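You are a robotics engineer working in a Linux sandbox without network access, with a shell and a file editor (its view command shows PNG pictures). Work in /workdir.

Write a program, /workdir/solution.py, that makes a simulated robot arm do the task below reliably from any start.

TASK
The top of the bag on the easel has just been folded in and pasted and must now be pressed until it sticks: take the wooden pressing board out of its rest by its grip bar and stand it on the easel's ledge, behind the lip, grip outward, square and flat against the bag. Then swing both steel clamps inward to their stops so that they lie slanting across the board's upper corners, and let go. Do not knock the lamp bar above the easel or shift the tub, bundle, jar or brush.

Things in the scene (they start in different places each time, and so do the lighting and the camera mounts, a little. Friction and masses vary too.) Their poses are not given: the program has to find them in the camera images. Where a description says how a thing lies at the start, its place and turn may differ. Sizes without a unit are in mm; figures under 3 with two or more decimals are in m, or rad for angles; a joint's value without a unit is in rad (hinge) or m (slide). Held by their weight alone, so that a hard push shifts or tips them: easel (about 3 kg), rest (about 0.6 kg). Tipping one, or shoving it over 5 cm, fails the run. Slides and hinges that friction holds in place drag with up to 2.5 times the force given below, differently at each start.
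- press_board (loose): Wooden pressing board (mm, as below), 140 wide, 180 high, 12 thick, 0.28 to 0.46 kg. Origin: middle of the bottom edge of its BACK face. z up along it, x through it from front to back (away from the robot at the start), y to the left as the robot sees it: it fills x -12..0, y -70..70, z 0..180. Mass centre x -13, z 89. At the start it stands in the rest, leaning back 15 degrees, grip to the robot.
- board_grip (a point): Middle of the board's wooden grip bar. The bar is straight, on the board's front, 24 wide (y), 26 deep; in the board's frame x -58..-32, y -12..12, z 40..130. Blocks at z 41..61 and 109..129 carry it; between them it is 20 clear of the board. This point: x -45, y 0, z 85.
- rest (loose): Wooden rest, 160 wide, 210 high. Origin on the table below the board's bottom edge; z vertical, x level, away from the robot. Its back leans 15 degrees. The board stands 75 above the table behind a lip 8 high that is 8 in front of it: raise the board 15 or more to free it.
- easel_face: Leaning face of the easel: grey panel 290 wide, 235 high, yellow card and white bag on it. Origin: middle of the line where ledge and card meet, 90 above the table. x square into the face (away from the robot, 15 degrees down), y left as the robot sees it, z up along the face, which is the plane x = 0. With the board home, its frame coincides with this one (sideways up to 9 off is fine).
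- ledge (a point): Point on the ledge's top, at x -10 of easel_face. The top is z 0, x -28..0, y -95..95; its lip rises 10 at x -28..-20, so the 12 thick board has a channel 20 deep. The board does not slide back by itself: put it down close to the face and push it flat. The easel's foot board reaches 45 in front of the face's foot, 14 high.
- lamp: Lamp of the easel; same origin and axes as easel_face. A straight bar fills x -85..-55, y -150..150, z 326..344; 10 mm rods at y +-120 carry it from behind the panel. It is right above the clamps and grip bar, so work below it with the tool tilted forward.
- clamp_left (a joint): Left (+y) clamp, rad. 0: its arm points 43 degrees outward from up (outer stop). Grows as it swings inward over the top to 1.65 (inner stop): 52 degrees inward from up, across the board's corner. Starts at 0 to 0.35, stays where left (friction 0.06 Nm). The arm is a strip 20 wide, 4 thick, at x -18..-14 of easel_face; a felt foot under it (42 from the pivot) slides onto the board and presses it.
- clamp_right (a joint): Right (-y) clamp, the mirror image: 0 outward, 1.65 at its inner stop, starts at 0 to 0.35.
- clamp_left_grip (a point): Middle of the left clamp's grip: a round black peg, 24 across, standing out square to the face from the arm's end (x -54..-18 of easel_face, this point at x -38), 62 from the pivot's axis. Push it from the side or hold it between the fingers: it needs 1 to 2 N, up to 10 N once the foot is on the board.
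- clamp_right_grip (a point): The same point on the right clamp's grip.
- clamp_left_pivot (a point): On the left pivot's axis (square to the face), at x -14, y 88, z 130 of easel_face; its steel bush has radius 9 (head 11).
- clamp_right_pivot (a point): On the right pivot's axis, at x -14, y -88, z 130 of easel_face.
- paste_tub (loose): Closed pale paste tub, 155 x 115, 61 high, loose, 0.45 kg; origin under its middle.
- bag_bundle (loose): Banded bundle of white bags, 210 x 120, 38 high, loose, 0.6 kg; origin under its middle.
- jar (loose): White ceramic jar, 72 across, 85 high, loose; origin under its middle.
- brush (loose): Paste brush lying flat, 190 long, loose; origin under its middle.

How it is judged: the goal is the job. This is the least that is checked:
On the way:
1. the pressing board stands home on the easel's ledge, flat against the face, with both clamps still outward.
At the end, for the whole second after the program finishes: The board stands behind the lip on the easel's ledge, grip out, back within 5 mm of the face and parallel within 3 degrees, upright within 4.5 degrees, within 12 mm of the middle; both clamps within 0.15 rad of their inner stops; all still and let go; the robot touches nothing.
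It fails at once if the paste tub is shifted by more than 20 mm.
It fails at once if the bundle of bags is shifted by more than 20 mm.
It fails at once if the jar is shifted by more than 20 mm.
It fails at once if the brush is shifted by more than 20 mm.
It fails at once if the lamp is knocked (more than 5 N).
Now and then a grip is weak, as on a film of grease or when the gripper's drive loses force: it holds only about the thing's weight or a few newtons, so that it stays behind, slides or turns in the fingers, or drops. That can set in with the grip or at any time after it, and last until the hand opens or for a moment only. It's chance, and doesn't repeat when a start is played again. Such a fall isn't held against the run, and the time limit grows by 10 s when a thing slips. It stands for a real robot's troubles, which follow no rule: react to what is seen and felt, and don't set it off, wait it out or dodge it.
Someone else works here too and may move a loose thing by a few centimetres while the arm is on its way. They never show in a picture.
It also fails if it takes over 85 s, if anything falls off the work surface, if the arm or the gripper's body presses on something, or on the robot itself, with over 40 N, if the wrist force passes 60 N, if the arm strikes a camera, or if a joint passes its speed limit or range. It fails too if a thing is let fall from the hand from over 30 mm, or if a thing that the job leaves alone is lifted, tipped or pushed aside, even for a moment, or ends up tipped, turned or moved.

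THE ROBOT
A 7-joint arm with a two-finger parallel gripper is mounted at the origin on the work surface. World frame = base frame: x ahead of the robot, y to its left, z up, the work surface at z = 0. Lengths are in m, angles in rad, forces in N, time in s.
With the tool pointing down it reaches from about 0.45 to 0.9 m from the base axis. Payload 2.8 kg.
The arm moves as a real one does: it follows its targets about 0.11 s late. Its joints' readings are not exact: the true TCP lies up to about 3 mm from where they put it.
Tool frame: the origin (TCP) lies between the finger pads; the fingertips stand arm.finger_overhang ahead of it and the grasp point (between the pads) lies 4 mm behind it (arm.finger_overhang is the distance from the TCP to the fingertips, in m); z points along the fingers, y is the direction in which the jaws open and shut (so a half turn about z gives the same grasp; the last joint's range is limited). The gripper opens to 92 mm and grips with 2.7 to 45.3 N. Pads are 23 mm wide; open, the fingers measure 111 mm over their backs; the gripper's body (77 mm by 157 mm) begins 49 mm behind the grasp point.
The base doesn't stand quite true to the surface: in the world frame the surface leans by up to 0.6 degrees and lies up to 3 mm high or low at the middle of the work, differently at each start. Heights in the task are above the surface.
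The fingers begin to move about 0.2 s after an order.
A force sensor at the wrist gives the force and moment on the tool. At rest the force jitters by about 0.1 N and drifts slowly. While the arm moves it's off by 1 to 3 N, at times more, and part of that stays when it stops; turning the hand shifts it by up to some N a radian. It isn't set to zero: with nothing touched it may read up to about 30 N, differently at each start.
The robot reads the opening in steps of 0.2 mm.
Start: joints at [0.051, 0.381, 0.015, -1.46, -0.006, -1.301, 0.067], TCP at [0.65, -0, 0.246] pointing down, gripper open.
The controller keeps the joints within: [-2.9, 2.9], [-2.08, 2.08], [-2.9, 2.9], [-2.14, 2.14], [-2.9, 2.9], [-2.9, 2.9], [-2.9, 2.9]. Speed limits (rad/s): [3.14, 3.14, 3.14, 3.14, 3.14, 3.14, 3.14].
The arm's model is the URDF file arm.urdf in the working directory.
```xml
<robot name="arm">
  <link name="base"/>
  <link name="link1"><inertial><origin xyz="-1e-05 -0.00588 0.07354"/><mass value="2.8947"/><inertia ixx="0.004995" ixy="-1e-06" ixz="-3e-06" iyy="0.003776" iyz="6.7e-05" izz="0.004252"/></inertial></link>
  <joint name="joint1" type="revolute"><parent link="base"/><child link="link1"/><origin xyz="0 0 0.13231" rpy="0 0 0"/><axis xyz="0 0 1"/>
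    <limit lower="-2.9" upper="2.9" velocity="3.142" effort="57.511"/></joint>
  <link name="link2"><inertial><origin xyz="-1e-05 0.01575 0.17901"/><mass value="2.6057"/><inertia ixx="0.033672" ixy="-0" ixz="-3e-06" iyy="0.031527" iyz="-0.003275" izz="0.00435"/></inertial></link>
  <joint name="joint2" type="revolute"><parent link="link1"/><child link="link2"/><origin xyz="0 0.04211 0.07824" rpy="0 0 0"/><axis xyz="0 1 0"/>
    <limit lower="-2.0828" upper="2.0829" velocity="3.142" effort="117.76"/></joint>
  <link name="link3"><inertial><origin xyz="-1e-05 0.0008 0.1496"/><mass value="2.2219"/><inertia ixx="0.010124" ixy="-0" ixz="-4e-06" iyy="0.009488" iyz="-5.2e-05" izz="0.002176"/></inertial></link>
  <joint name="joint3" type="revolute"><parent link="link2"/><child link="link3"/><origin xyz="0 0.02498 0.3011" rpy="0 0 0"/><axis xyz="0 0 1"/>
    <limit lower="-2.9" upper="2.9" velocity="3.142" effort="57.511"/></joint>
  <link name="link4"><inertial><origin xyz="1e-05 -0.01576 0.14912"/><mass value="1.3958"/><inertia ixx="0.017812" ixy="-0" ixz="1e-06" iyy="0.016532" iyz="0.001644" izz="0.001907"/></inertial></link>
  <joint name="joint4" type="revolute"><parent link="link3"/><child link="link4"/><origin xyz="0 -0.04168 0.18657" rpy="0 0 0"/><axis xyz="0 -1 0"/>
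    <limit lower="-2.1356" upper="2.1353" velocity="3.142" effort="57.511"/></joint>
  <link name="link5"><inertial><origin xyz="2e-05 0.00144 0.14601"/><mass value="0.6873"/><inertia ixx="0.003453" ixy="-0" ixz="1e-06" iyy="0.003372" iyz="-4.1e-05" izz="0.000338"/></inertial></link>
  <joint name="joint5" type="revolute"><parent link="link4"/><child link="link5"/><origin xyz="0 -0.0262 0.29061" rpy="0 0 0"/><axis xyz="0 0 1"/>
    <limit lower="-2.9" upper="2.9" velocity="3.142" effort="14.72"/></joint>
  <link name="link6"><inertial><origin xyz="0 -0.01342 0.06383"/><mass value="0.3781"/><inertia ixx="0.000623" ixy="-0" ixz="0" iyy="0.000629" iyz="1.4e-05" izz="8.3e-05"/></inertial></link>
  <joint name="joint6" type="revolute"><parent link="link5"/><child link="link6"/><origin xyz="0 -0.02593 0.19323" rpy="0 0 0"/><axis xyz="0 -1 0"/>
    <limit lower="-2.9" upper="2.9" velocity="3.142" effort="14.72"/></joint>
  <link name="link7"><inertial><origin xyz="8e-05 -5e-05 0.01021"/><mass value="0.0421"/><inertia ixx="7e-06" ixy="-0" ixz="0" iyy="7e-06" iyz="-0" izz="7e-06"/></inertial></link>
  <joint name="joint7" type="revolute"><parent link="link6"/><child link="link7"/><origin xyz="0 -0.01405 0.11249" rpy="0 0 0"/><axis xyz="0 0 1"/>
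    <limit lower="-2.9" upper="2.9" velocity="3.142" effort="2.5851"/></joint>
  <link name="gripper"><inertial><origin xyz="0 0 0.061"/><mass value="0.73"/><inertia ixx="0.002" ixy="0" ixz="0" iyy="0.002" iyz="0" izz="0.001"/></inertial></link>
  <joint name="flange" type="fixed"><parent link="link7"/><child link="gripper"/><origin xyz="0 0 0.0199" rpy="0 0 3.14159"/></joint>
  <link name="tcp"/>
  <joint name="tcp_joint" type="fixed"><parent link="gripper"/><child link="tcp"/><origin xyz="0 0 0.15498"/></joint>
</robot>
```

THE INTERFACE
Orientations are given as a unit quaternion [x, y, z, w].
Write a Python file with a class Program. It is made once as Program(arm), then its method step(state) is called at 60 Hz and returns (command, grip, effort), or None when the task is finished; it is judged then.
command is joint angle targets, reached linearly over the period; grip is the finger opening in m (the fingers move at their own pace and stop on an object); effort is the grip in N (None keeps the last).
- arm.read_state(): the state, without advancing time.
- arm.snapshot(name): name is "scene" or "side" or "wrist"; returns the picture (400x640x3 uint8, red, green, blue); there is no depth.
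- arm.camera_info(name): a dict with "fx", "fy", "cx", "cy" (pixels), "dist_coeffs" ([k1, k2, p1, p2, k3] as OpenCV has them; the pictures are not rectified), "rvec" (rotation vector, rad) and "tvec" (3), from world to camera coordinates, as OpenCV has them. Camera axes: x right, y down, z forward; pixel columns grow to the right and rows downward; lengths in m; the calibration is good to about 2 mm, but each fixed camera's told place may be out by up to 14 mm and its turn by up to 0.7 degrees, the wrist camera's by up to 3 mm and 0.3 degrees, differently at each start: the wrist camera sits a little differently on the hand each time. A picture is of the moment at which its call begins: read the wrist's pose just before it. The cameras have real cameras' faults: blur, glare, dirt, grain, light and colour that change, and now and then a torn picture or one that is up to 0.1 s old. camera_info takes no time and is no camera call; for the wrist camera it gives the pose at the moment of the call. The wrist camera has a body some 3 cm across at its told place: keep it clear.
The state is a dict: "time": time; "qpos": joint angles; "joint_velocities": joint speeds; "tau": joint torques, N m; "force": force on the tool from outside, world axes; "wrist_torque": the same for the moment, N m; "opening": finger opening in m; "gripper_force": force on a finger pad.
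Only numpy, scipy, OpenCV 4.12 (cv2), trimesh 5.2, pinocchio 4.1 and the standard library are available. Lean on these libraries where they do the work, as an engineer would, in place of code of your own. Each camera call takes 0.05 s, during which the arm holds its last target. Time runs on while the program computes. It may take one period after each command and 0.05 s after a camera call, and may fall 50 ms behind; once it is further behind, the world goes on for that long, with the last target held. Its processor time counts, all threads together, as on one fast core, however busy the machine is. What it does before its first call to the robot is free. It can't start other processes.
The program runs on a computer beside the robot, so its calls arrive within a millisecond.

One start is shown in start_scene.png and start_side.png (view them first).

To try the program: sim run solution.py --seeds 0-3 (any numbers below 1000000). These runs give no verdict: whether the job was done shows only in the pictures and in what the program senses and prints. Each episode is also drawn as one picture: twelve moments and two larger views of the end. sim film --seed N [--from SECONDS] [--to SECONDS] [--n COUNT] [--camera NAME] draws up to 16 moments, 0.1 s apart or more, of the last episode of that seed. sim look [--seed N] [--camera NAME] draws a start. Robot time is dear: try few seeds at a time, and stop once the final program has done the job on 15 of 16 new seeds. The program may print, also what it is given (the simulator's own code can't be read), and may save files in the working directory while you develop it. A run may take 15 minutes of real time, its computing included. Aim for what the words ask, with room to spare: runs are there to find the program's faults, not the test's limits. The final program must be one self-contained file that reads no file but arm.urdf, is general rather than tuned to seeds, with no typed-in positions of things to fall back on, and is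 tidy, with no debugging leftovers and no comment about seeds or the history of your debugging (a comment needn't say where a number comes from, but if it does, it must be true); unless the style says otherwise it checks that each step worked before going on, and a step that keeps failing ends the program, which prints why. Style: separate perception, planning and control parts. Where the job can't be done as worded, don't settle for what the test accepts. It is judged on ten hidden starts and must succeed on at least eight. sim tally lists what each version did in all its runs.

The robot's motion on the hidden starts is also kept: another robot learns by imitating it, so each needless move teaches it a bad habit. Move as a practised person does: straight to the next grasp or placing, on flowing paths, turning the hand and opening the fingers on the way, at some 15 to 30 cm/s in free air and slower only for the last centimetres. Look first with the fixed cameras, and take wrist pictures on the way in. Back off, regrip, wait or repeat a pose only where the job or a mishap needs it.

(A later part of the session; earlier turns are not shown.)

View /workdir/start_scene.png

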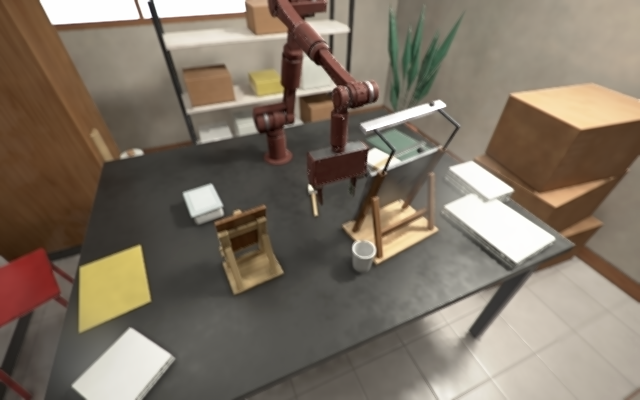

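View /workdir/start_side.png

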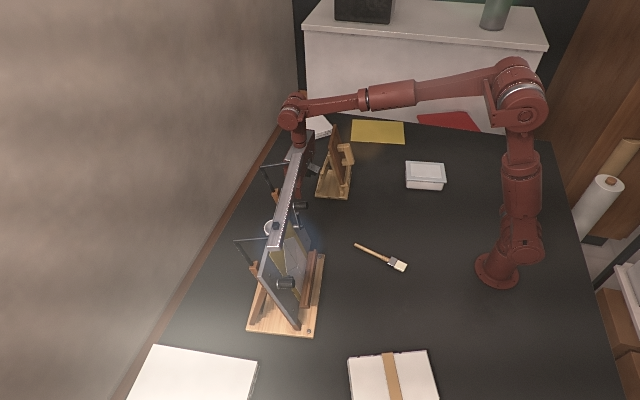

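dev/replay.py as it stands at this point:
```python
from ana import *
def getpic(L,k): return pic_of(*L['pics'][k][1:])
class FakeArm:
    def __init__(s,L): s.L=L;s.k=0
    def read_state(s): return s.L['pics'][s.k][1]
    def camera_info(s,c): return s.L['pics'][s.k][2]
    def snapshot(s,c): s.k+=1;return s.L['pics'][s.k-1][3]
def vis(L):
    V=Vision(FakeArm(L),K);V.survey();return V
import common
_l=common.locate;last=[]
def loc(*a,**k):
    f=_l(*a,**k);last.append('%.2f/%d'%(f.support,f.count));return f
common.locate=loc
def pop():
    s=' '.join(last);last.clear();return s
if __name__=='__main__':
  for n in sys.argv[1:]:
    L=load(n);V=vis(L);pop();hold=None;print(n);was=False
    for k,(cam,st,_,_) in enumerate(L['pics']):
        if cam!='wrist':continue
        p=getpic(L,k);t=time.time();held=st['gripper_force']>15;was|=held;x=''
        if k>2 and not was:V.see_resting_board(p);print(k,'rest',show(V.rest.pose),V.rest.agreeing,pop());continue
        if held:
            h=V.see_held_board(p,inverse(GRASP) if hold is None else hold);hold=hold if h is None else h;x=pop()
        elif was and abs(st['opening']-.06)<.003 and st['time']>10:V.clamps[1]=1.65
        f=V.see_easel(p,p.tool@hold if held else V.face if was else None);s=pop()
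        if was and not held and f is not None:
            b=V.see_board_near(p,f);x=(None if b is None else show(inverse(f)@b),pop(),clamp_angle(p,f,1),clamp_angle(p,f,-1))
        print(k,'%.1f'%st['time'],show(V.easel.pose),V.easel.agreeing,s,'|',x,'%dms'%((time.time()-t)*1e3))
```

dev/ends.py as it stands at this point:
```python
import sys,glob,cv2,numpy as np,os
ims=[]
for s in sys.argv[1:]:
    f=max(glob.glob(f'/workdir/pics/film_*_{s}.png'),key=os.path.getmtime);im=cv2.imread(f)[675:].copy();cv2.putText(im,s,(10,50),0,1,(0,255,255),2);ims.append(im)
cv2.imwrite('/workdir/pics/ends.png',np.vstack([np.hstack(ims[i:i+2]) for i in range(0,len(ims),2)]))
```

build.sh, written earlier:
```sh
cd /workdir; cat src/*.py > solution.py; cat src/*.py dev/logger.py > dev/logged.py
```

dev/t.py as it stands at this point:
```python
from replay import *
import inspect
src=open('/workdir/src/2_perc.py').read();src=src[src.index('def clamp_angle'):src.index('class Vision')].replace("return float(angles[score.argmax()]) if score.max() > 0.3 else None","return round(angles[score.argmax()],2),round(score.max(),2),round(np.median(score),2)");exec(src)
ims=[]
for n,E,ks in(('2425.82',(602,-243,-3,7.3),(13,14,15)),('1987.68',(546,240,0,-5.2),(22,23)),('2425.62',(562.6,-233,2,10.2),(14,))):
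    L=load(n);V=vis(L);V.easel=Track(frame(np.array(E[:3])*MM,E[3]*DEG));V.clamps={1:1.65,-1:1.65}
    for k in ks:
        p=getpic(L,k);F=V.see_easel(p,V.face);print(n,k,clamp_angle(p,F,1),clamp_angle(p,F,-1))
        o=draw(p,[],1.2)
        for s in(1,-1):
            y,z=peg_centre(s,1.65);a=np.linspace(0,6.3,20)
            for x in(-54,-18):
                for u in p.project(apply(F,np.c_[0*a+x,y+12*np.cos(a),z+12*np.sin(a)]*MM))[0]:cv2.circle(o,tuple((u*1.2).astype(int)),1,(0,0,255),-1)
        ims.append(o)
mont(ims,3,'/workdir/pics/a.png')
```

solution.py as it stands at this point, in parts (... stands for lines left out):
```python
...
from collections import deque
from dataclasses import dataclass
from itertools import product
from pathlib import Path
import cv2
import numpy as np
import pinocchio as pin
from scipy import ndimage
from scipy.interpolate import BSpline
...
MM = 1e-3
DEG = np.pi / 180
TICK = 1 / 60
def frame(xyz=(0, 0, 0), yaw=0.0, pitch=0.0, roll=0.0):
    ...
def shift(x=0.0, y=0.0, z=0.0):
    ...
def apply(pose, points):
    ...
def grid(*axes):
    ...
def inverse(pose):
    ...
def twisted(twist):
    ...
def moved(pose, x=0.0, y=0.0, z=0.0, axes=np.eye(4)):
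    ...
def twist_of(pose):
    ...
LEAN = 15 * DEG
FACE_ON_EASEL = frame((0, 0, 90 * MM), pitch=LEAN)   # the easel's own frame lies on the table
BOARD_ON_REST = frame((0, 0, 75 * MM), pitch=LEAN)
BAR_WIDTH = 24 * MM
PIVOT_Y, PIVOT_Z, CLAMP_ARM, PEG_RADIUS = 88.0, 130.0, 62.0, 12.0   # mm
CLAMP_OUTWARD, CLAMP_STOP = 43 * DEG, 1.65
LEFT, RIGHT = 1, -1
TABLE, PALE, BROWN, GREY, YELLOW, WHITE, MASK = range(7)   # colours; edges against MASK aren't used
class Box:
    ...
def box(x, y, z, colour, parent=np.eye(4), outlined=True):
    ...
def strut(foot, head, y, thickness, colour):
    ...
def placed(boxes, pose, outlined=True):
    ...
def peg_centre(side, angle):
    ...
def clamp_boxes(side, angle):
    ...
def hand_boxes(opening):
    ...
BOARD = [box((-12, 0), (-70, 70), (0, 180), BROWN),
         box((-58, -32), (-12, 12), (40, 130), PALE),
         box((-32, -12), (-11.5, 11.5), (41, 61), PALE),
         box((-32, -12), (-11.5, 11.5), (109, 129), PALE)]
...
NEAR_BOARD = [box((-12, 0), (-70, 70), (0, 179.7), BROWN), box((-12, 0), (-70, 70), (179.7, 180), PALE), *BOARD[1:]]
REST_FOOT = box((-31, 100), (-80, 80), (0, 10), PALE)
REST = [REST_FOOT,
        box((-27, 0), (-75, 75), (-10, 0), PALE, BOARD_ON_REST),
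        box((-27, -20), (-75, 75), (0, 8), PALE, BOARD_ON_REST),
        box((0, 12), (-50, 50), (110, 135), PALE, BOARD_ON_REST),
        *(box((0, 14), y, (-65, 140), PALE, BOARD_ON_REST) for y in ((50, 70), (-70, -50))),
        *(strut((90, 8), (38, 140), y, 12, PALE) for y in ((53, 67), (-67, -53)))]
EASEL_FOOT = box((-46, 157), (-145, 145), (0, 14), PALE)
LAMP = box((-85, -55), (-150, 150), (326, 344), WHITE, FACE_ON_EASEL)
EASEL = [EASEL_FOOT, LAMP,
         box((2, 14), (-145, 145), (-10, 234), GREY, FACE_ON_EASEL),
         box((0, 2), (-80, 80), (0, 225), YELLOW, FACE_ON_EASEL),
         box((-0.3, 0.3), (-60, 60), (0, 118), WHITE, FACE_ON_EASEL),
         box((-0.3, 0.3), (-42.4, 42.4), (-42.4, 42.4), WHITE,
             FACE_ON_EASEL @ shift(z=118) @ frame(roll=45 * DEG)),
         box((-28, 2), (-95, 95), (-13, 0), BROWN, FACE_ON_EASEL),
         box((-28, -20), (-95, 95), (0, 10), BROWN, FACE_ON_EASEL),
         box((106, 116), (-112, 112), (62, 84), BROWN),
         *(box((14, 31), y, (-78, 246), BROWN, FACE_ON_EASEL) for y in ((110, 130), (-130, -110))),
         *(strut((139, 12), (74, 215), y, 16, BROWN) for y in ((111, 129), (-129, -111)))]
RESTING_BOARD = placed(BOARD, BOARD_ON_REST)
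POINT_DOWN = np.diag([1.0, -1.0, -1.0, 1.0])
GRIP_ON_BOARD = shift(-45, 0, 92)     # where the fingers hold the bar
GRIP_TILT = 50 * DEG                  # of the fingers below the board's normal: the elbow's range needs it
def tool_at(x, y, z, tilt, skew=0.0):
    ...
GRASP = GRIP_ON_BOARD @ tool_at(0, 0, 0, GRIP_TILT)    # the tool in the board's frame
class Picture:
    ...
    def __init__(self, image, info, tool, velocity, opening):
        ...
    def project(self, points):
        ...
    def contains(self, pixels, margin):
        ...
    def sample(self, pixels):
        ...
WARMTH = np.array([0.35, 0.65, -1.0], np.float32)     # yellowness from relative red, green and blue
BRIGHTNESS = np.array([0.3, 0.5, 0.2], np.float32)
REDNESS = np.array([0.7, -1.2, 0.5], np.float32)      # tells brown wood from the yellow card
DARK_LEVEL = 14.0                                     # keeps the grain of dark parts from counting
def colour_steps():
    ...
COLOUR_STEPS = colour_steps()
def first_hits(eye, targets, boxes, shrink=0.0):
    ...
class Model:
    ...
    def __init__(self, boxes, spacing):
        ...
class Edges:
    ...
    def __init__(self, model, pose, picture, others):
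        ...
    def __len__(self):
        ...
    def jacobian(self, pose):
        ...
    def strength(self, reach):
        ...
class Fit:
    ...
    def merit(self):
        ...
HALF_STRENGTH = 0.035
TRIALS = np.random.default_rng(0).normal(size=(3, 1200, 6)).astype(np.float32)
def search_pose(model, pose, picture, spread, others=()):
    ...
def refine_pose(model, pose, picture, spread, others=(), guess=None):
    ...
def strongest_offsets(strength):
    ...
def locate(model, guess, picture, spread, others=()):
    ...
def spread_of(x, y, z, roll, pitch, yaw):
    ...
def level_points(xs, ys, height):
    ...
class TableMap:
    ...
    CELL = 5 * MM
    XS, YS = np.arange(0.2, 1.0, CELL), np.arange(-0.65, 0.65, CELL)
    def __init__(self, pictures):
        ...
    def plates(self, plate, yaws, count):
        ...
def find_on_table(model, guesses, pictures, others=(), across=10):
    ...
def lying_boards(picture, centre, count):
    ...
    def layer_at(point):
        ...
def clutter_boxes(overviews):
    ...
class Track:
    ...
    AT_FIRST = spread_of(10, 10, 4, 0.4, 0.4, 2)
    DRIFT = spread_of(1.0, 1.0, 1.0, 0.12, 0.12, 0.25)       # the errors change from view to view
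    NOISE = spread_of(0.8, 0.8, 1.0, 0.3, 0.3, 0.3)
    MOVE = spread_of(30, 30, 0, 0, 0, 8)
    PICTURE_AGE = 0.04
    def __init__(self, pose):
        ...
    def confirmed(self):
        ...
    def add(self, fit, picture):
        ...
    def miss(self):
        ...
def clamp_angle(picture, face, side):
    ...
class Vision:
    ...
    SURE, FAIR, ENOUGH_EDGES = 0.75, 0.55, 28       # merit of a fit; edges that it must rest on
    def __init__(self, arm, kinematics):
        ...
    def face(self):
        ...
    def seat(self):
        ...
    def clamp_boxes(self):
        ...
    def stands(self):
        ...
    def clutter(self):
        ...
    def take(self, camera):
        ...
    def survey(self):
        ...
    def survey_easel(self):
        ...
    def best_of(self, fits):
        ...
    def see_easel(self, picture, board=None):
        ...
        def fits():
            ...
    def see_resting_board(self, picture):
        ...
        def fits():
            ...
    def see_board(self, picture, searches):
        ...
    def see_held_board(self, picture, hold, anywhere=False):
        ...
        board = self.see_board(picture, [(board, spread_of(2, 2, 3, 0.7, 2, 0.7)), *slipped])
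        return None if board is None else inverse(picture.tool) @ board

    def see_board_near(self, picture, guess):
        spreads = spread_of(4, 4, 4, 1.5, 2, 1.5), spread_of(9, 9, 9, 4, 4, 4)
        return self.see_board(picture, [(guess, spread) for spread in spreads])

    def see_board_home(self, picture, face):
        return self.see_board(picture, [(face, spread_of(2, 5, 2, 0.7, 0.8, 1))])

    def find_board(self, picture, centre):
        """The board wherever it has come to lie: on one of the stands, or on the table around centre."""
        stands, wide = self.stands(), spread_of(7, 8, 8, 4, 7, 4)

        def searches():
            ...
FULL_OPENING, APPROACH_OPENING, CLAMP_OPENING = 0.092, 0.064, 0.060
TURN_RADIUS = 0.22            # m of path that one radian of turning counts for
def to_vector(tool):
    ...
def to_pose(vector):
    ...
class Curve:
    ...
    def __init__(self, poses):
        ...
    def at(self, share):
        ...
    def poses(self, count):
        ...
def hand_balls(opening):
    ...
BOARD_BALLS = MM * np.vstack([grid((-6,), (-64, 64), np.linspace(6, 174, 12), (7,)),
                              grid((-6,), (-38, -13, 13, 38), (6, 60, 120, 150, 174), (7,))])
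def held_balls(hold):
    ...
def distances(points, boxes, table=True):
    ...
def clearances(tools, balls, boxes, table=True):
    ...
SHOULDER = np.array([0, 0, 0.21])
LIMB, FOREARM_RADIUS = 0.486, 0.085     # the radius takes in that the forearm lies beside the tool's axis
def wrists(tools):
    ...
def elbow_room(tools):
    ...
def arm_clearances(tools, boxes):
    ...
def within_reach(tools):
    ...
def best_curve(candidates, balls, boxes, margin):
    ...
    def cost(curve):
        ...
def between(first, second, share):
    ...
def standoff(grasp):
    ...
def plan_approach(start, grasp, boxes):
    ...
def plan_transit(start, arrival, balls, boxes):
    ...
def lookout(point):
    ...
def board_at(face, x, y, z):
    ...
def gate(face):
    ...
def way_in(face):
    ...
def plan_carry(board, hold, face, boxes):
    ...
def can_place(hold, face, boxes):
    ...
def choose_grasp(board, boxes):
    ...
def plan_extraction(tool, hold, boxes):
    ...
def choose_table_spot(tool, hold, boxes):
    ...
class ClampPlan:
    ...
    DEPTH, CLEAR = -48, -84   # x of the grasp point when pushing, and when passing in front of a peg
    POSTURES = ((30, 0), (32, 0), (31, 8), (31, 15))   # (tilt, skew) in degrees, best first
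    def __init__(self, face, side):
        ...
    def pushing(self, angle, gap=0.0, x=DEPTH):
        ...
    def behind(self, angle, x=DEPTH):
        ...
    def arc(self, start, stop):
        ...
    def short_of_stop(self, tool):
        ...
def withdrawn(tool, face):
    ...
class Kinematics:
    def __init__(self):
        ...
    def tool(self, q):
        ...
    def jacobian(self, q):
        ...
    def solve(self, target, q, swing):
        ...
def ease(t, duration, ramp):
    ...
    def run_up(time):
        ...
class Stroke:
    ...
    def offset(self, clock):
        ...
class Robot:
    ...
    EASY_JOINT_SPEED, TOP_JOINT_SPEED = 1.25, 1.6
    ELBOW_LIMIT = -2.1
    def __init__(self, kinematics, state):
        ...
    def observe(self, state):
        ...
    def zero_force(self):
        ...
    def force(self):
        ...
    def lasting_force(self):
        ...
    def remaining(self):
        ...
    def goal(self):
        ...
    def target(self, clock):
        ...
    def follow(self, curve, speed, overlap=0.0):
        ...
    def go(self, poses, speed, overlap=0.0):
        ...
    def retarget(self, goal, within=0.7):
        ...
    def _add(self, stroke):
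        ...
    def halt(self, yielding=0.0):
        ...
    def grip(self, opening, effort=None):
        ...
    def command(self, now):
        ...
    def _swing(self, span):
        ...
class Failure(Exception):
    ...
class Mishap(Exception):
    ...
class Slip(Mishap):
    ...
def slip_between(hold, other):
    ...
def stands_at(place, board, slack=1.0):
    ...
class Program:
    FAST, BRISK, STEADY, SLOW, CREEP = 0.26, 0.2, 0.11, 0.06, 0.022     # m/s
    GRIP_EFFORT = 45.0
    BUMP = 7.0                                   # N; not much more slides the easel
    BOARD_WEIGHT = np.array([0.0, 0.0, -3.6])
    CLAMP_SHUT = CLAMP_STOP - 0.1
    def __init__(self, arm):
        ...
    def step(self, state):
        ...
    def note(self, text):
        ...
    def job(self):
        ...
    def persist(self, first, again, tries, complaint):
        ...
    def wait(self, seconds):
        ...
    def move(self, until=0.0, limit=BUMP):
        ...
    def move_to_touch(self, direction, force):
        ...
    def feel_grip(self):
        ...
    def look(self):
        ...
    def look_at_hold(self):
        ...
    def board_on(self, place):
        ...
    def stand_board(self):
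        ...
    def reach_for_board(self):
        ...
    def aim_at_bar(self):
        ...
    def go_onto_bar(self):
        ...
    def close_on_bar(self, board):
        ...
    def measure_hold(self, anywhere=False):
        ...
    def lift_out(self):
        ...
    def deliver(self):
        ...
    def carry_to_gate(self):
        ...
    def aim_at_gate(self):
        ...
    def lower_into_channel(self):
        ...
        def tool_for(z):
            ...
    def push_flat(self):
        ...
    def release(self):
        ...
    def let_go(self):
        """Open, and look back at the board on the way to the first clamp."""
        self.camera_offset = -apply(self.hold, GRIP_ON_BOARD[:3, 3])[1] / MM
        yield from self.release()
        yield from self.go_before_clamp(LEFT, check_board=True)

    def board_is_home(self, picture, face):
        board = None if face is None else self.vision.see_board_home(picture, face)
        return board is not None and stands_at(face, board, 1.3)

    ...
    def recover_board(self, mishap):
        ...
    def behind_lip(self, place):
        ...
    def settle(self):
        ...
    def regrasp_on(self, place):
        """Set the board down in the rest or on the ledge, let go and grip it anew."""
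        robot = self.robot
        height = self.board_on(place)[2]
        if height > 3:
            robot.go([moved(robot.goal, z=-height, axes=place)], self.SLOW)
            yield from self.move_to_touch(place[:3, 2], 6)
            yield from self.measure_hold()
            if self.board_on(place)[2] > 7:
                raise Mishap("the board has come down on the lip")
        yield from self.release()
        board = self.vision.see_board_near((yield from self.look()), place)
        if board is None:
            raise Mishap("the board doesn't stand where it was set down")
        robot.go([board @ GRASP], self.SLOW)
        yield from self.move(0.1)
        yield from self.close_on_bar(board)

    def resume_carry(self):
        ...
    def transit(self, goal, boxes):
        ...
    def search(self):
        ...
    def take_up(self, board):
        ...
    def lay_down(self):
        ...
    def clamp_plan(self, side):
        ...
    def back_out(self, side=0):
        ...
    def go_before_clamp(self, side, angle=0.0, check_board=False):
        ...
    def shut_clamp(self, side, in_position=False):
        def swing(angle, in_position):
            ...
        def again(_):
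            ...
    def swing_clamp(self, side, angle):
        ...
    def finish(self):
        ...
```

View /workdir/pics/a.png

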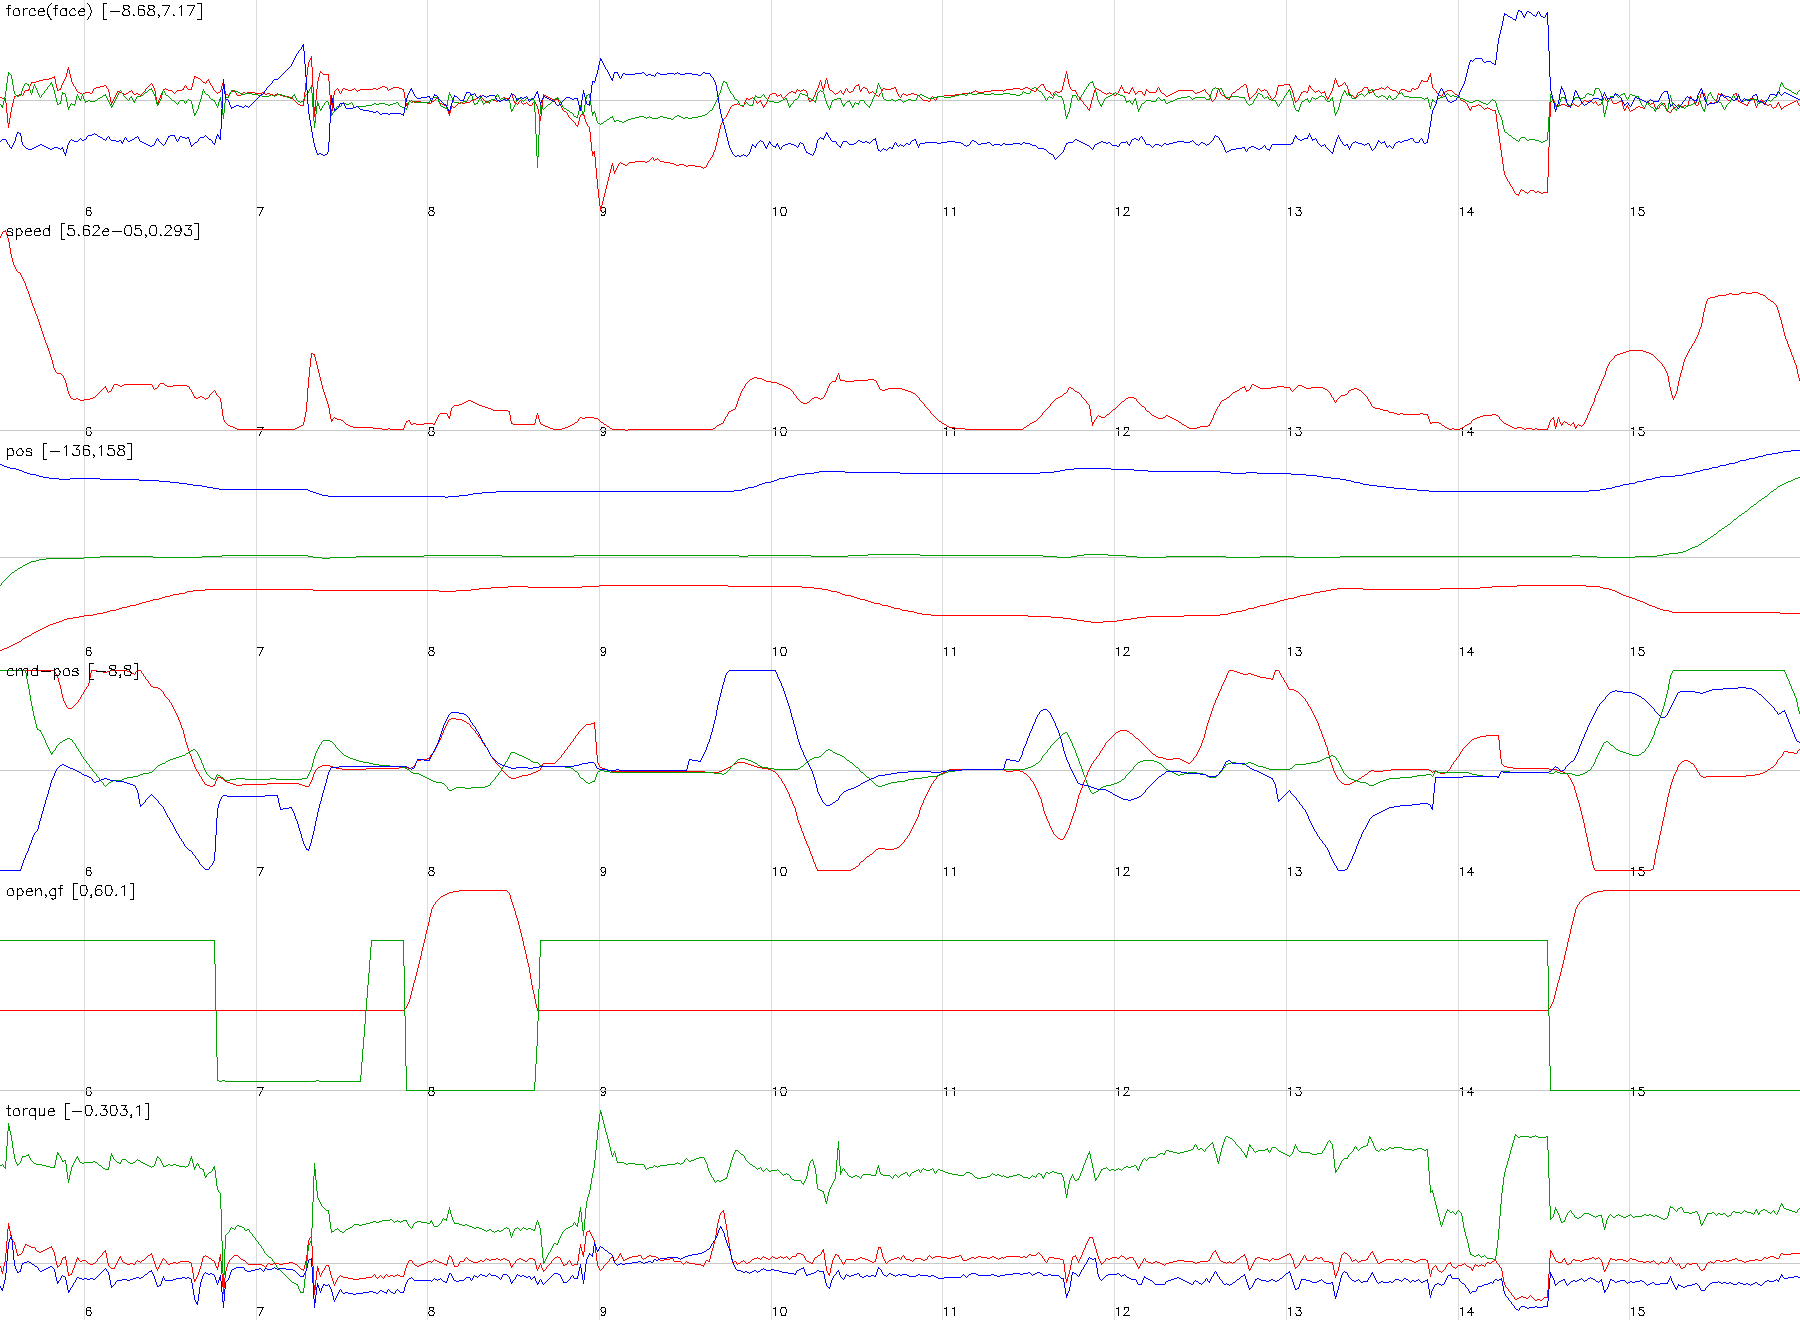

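```bash
cd /workdir && python3 - <<'E'
p='src/2_perc.py';s=open(p).read()
s=s.replace('''    def see_board_home(self, picture, face):
        return self.see_board(picture, [(face, spread_of(2, 5, 2, 0.7, 0.8, 1))])
''','''    def see_standing_board(self, picture, place):
        """The board's pose if it stands about at this place, on the ledge or in the rest."""
        return self.see_board(picture, [(place, spread_of(2.5, 5, 1.5, 0.7, 0.9, 1))])
''')
open(p,'w').write(s)
p='src/5_task.py';s=open(p).read()
s=s.replace("see_board_home","see_standing_board")
s=s.replace('''        yield from self.release()
        board = self.vision.see_board_near((yield from self.look()), place)
''','''        yield from self.release()
        robot.go([place @ shift(y=self.board_on(place)[1]) @ GRASP], self.SLOW)
        board = self.vision.see_standing_board((yield from self.look()), place)
''') if False else s.replace("board = self.vision.see_board_near((yield from self.look()), place)","board = self.vision.see_standing_board((yield from self.look()), place)")
open(p,'w').write(s)
E
sh dev/build.sh; cd dev; python3 - <<'E'
from replay import *
for n,k,pl in (('4532.99',17,'face'),('3459.72',9,'seat')):
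    L=load(n);V=vis(L)
    for j in range(2,k):
        p=getpic(L,j)
        if 2<j<7:V.see_resting_board(p)
        elif j==2 or pl=='face':V.see_easel(p,p.tool@inverse(GRASP) if j>2 else None)
    pop();P=getattr(V,pl);b=V.see_standing_board(getpic(L,k),P);print(None if b is None else show(inverse(P)@b),pop())
E
cd ..; sim run solution.py --seeds 200-203; python3 dev/ends.py 200 201 202 203
```

View /workdir/pics/ends.png

```text
[-4.1 -0.2 -0.2 -0.   1.4  0.1] 0.67/150
[-0.1 -1.   0.2 -0.2  0.4  0. ] 0.82/280
seed 200: ran (17.77 s, 0.44 s of it while the program computed)
  peaks (forces smoothed over 0.04 s; joint_speed as a share of its limit): {'wrist_N': 9.83, 'joint_speed': 0.5}
  printed:
      9.0 s  the board stands on the easel
     11.6 s  the left clamp is at its stop
     15.6 s  the right clamp is at its stop
     16.4 s  done
seed 201: ran (18.15 s, 0.47 s of it while the program computed)
  peaks (forces smoothed over 0.04 s; joint_speed as a share of its limit): {'wrist_N': 9.79, 'joint_speed': 0.42}
  printed:
      9.5 s  the board stands on the easel
     12.0 s  the left clamp is at its stop
     15.9 s  the right clamp is at its stop
     16.8 s  done
seed 202: ran (18.13 s, 0.5 s of it while the program computed)
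  peaks (forces smoothed over 0.04 s; joint_speed as a share of its limit): {'wrist_N': 11.68, 'joint_speed': 0.41}
  printed:
      9.4 s  the board stands on the easel
     12.0 s  the left clamp is at its stop
     15.9 s  the right clamp is at its stop
     16.8 s  done
seed 203: ran (18.1 s, 0.4 s of it while the program computed)
  peaks (forces smoothed over 0.04 s; joint_speed as a share of its limit): {'wrist_N': 10.88, 'joint_speed': 0.45}
  printed:
      9.1 s  the board stands on the easel
     11.8 s  the left clamp is at its stop
     15.9 s  the right clamp is at its stop
     16.8 s  done
seed 200 drawn, picture: /workdir/pics/film_45_200.png
seed 201 drawn, picture: /workdir/pics/film_45_201.png
seed 202 drawn, picture: /workdir/pics/film_45_202.png
seed 203 drawn, picture: /workdir/pics/film_45_203.png
4 run
```

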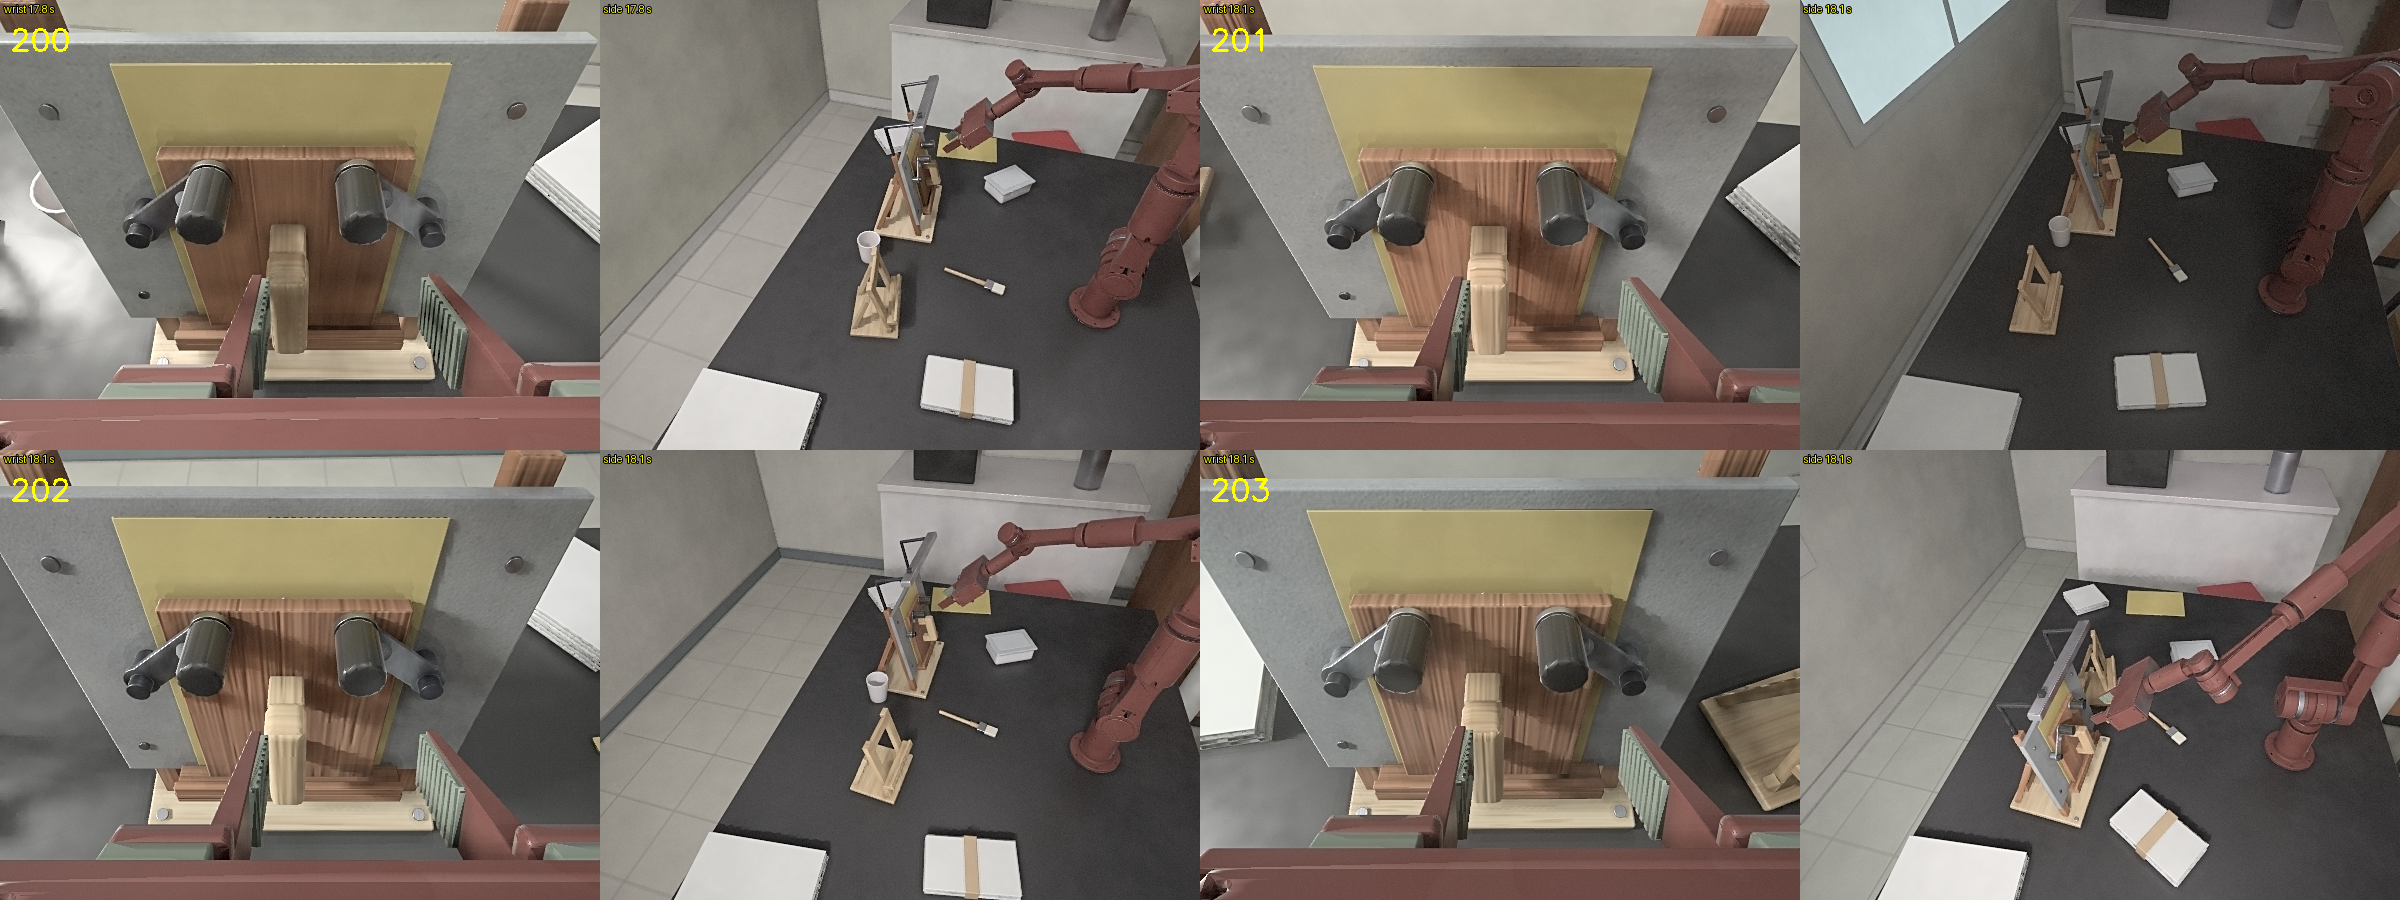

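```bash
cd /workdir && python3 - <<'E'
import ast,re
s=open('solution.py').read();t=ast.parse(s);names=set()
for n in ast.walk(t):
    if isinstance(n,(ast.FunctionDef,ast.ClassDef)):names.add(n.name)
    if isinstance(n,ast.Name) and isinstance(n.ctx,ast.Store):names.add(n.id)
    if isinstance(n,ast.Attribute) and isinstance(n.ctx,ast.Store):names.add(n.attr)
print([n for n in names if len(re.findall(r'\b'+n+r'\b',s))<2])
for f in ast.walk(t):
    if isinstance(f,ast.FunctionDef):
        st={n.id for n in ast.walk(f) if isinstance(n,ast.Name) and isinstance(n.ctx,ast.Store)}|{a.arg for a in f.args.args}
        ld={n.id for n in ast.walk(f) if isinstance(n,ast.Name) and isinstance(n.ctx,ast.Load)}
        if st-ld-{'_','self'}:print(f.name,st-ld-{'_','self'})
E
grep -n -i "seed\|debug\|todo\|pickle" solution.py; sim run solution.py --seeds 204-207; python3 dev/ends.py 204 205 206 207
```

View /workdir/pics/ends.png

```text
['Program', '__len__']
seed 204: ran (17.79 s, 0.46 s of it while the program computed)
  peaks (forces smoothed over 0.04 s; joint_speed as a share of its limit): {'wrist_N': 12.3, 'joint_speed': 0.36}
  printed:
      8.8 s  the board stands on the easel
     11.6 s  the left clamp is at its stop
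     15.6 s  the right clamp is at its stop
     16.4 s  done
seed 205: ran (19.69 s, 0.53 s of it while the program computed)
  peaks (forces smoothed over 0.04 s; joint_speed as a share of its limit): {'wrist_N': 13.56, 'joint_speed': 0.39}; upsets: ['easel was moved 21 mm at 5.6 s']
  printed:
      5.8 s  the easel has been moved
     10.8 s  the board stands on the easel
     13.5 s  the left clamp is at its stop
     17.5 s  the right clamp is at its stop
     18.3 s  done
seed 206: ran (19.28 s, 0.5 s of it while the program computed)
  peaks (forces smoothed over 0.04 s; joint_speed as a share of its limit): {'wrist_N': 9.92, 'joint_speed': 0.37}
  printed:
      3.1 s  the grip has gone weak
     10.5 s  the board stands on the easel
     13.2 s  the left clamp is at its stop
     17.1 s  the right clamp is at its stop
     17.9 s  done
seed 207: ran (23.96 s, 0.47 s of it while the program computed)
  peaks (forces smoothed over 0.04 s; joint_speed as a share of its limit): {'wrist_N': 10.49, 'joint_speed': 0.44}; upsets: ['easel was moved 16 mm at 5.4 s']
  printed:
      6.7 s  the easel has been moved
      9.4 s  the board has come down on the lip
     15.0 s  the board stands on the easel
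     17.8 s  the left clamp is at its stop
     21.7 s  the right clamp is at its stop
     22.6 s  done
seed 204 drawn, picture: /workdir/pics/film_49_204.png
seed 205 drawn, picture: /workdir/pics/film_49_205.png
seed 206 drawn, picture: /workdir/pics/film_49_206.png
seed 207 drawn, picture: /workdir/pics/film_49_207.png
4 run
```

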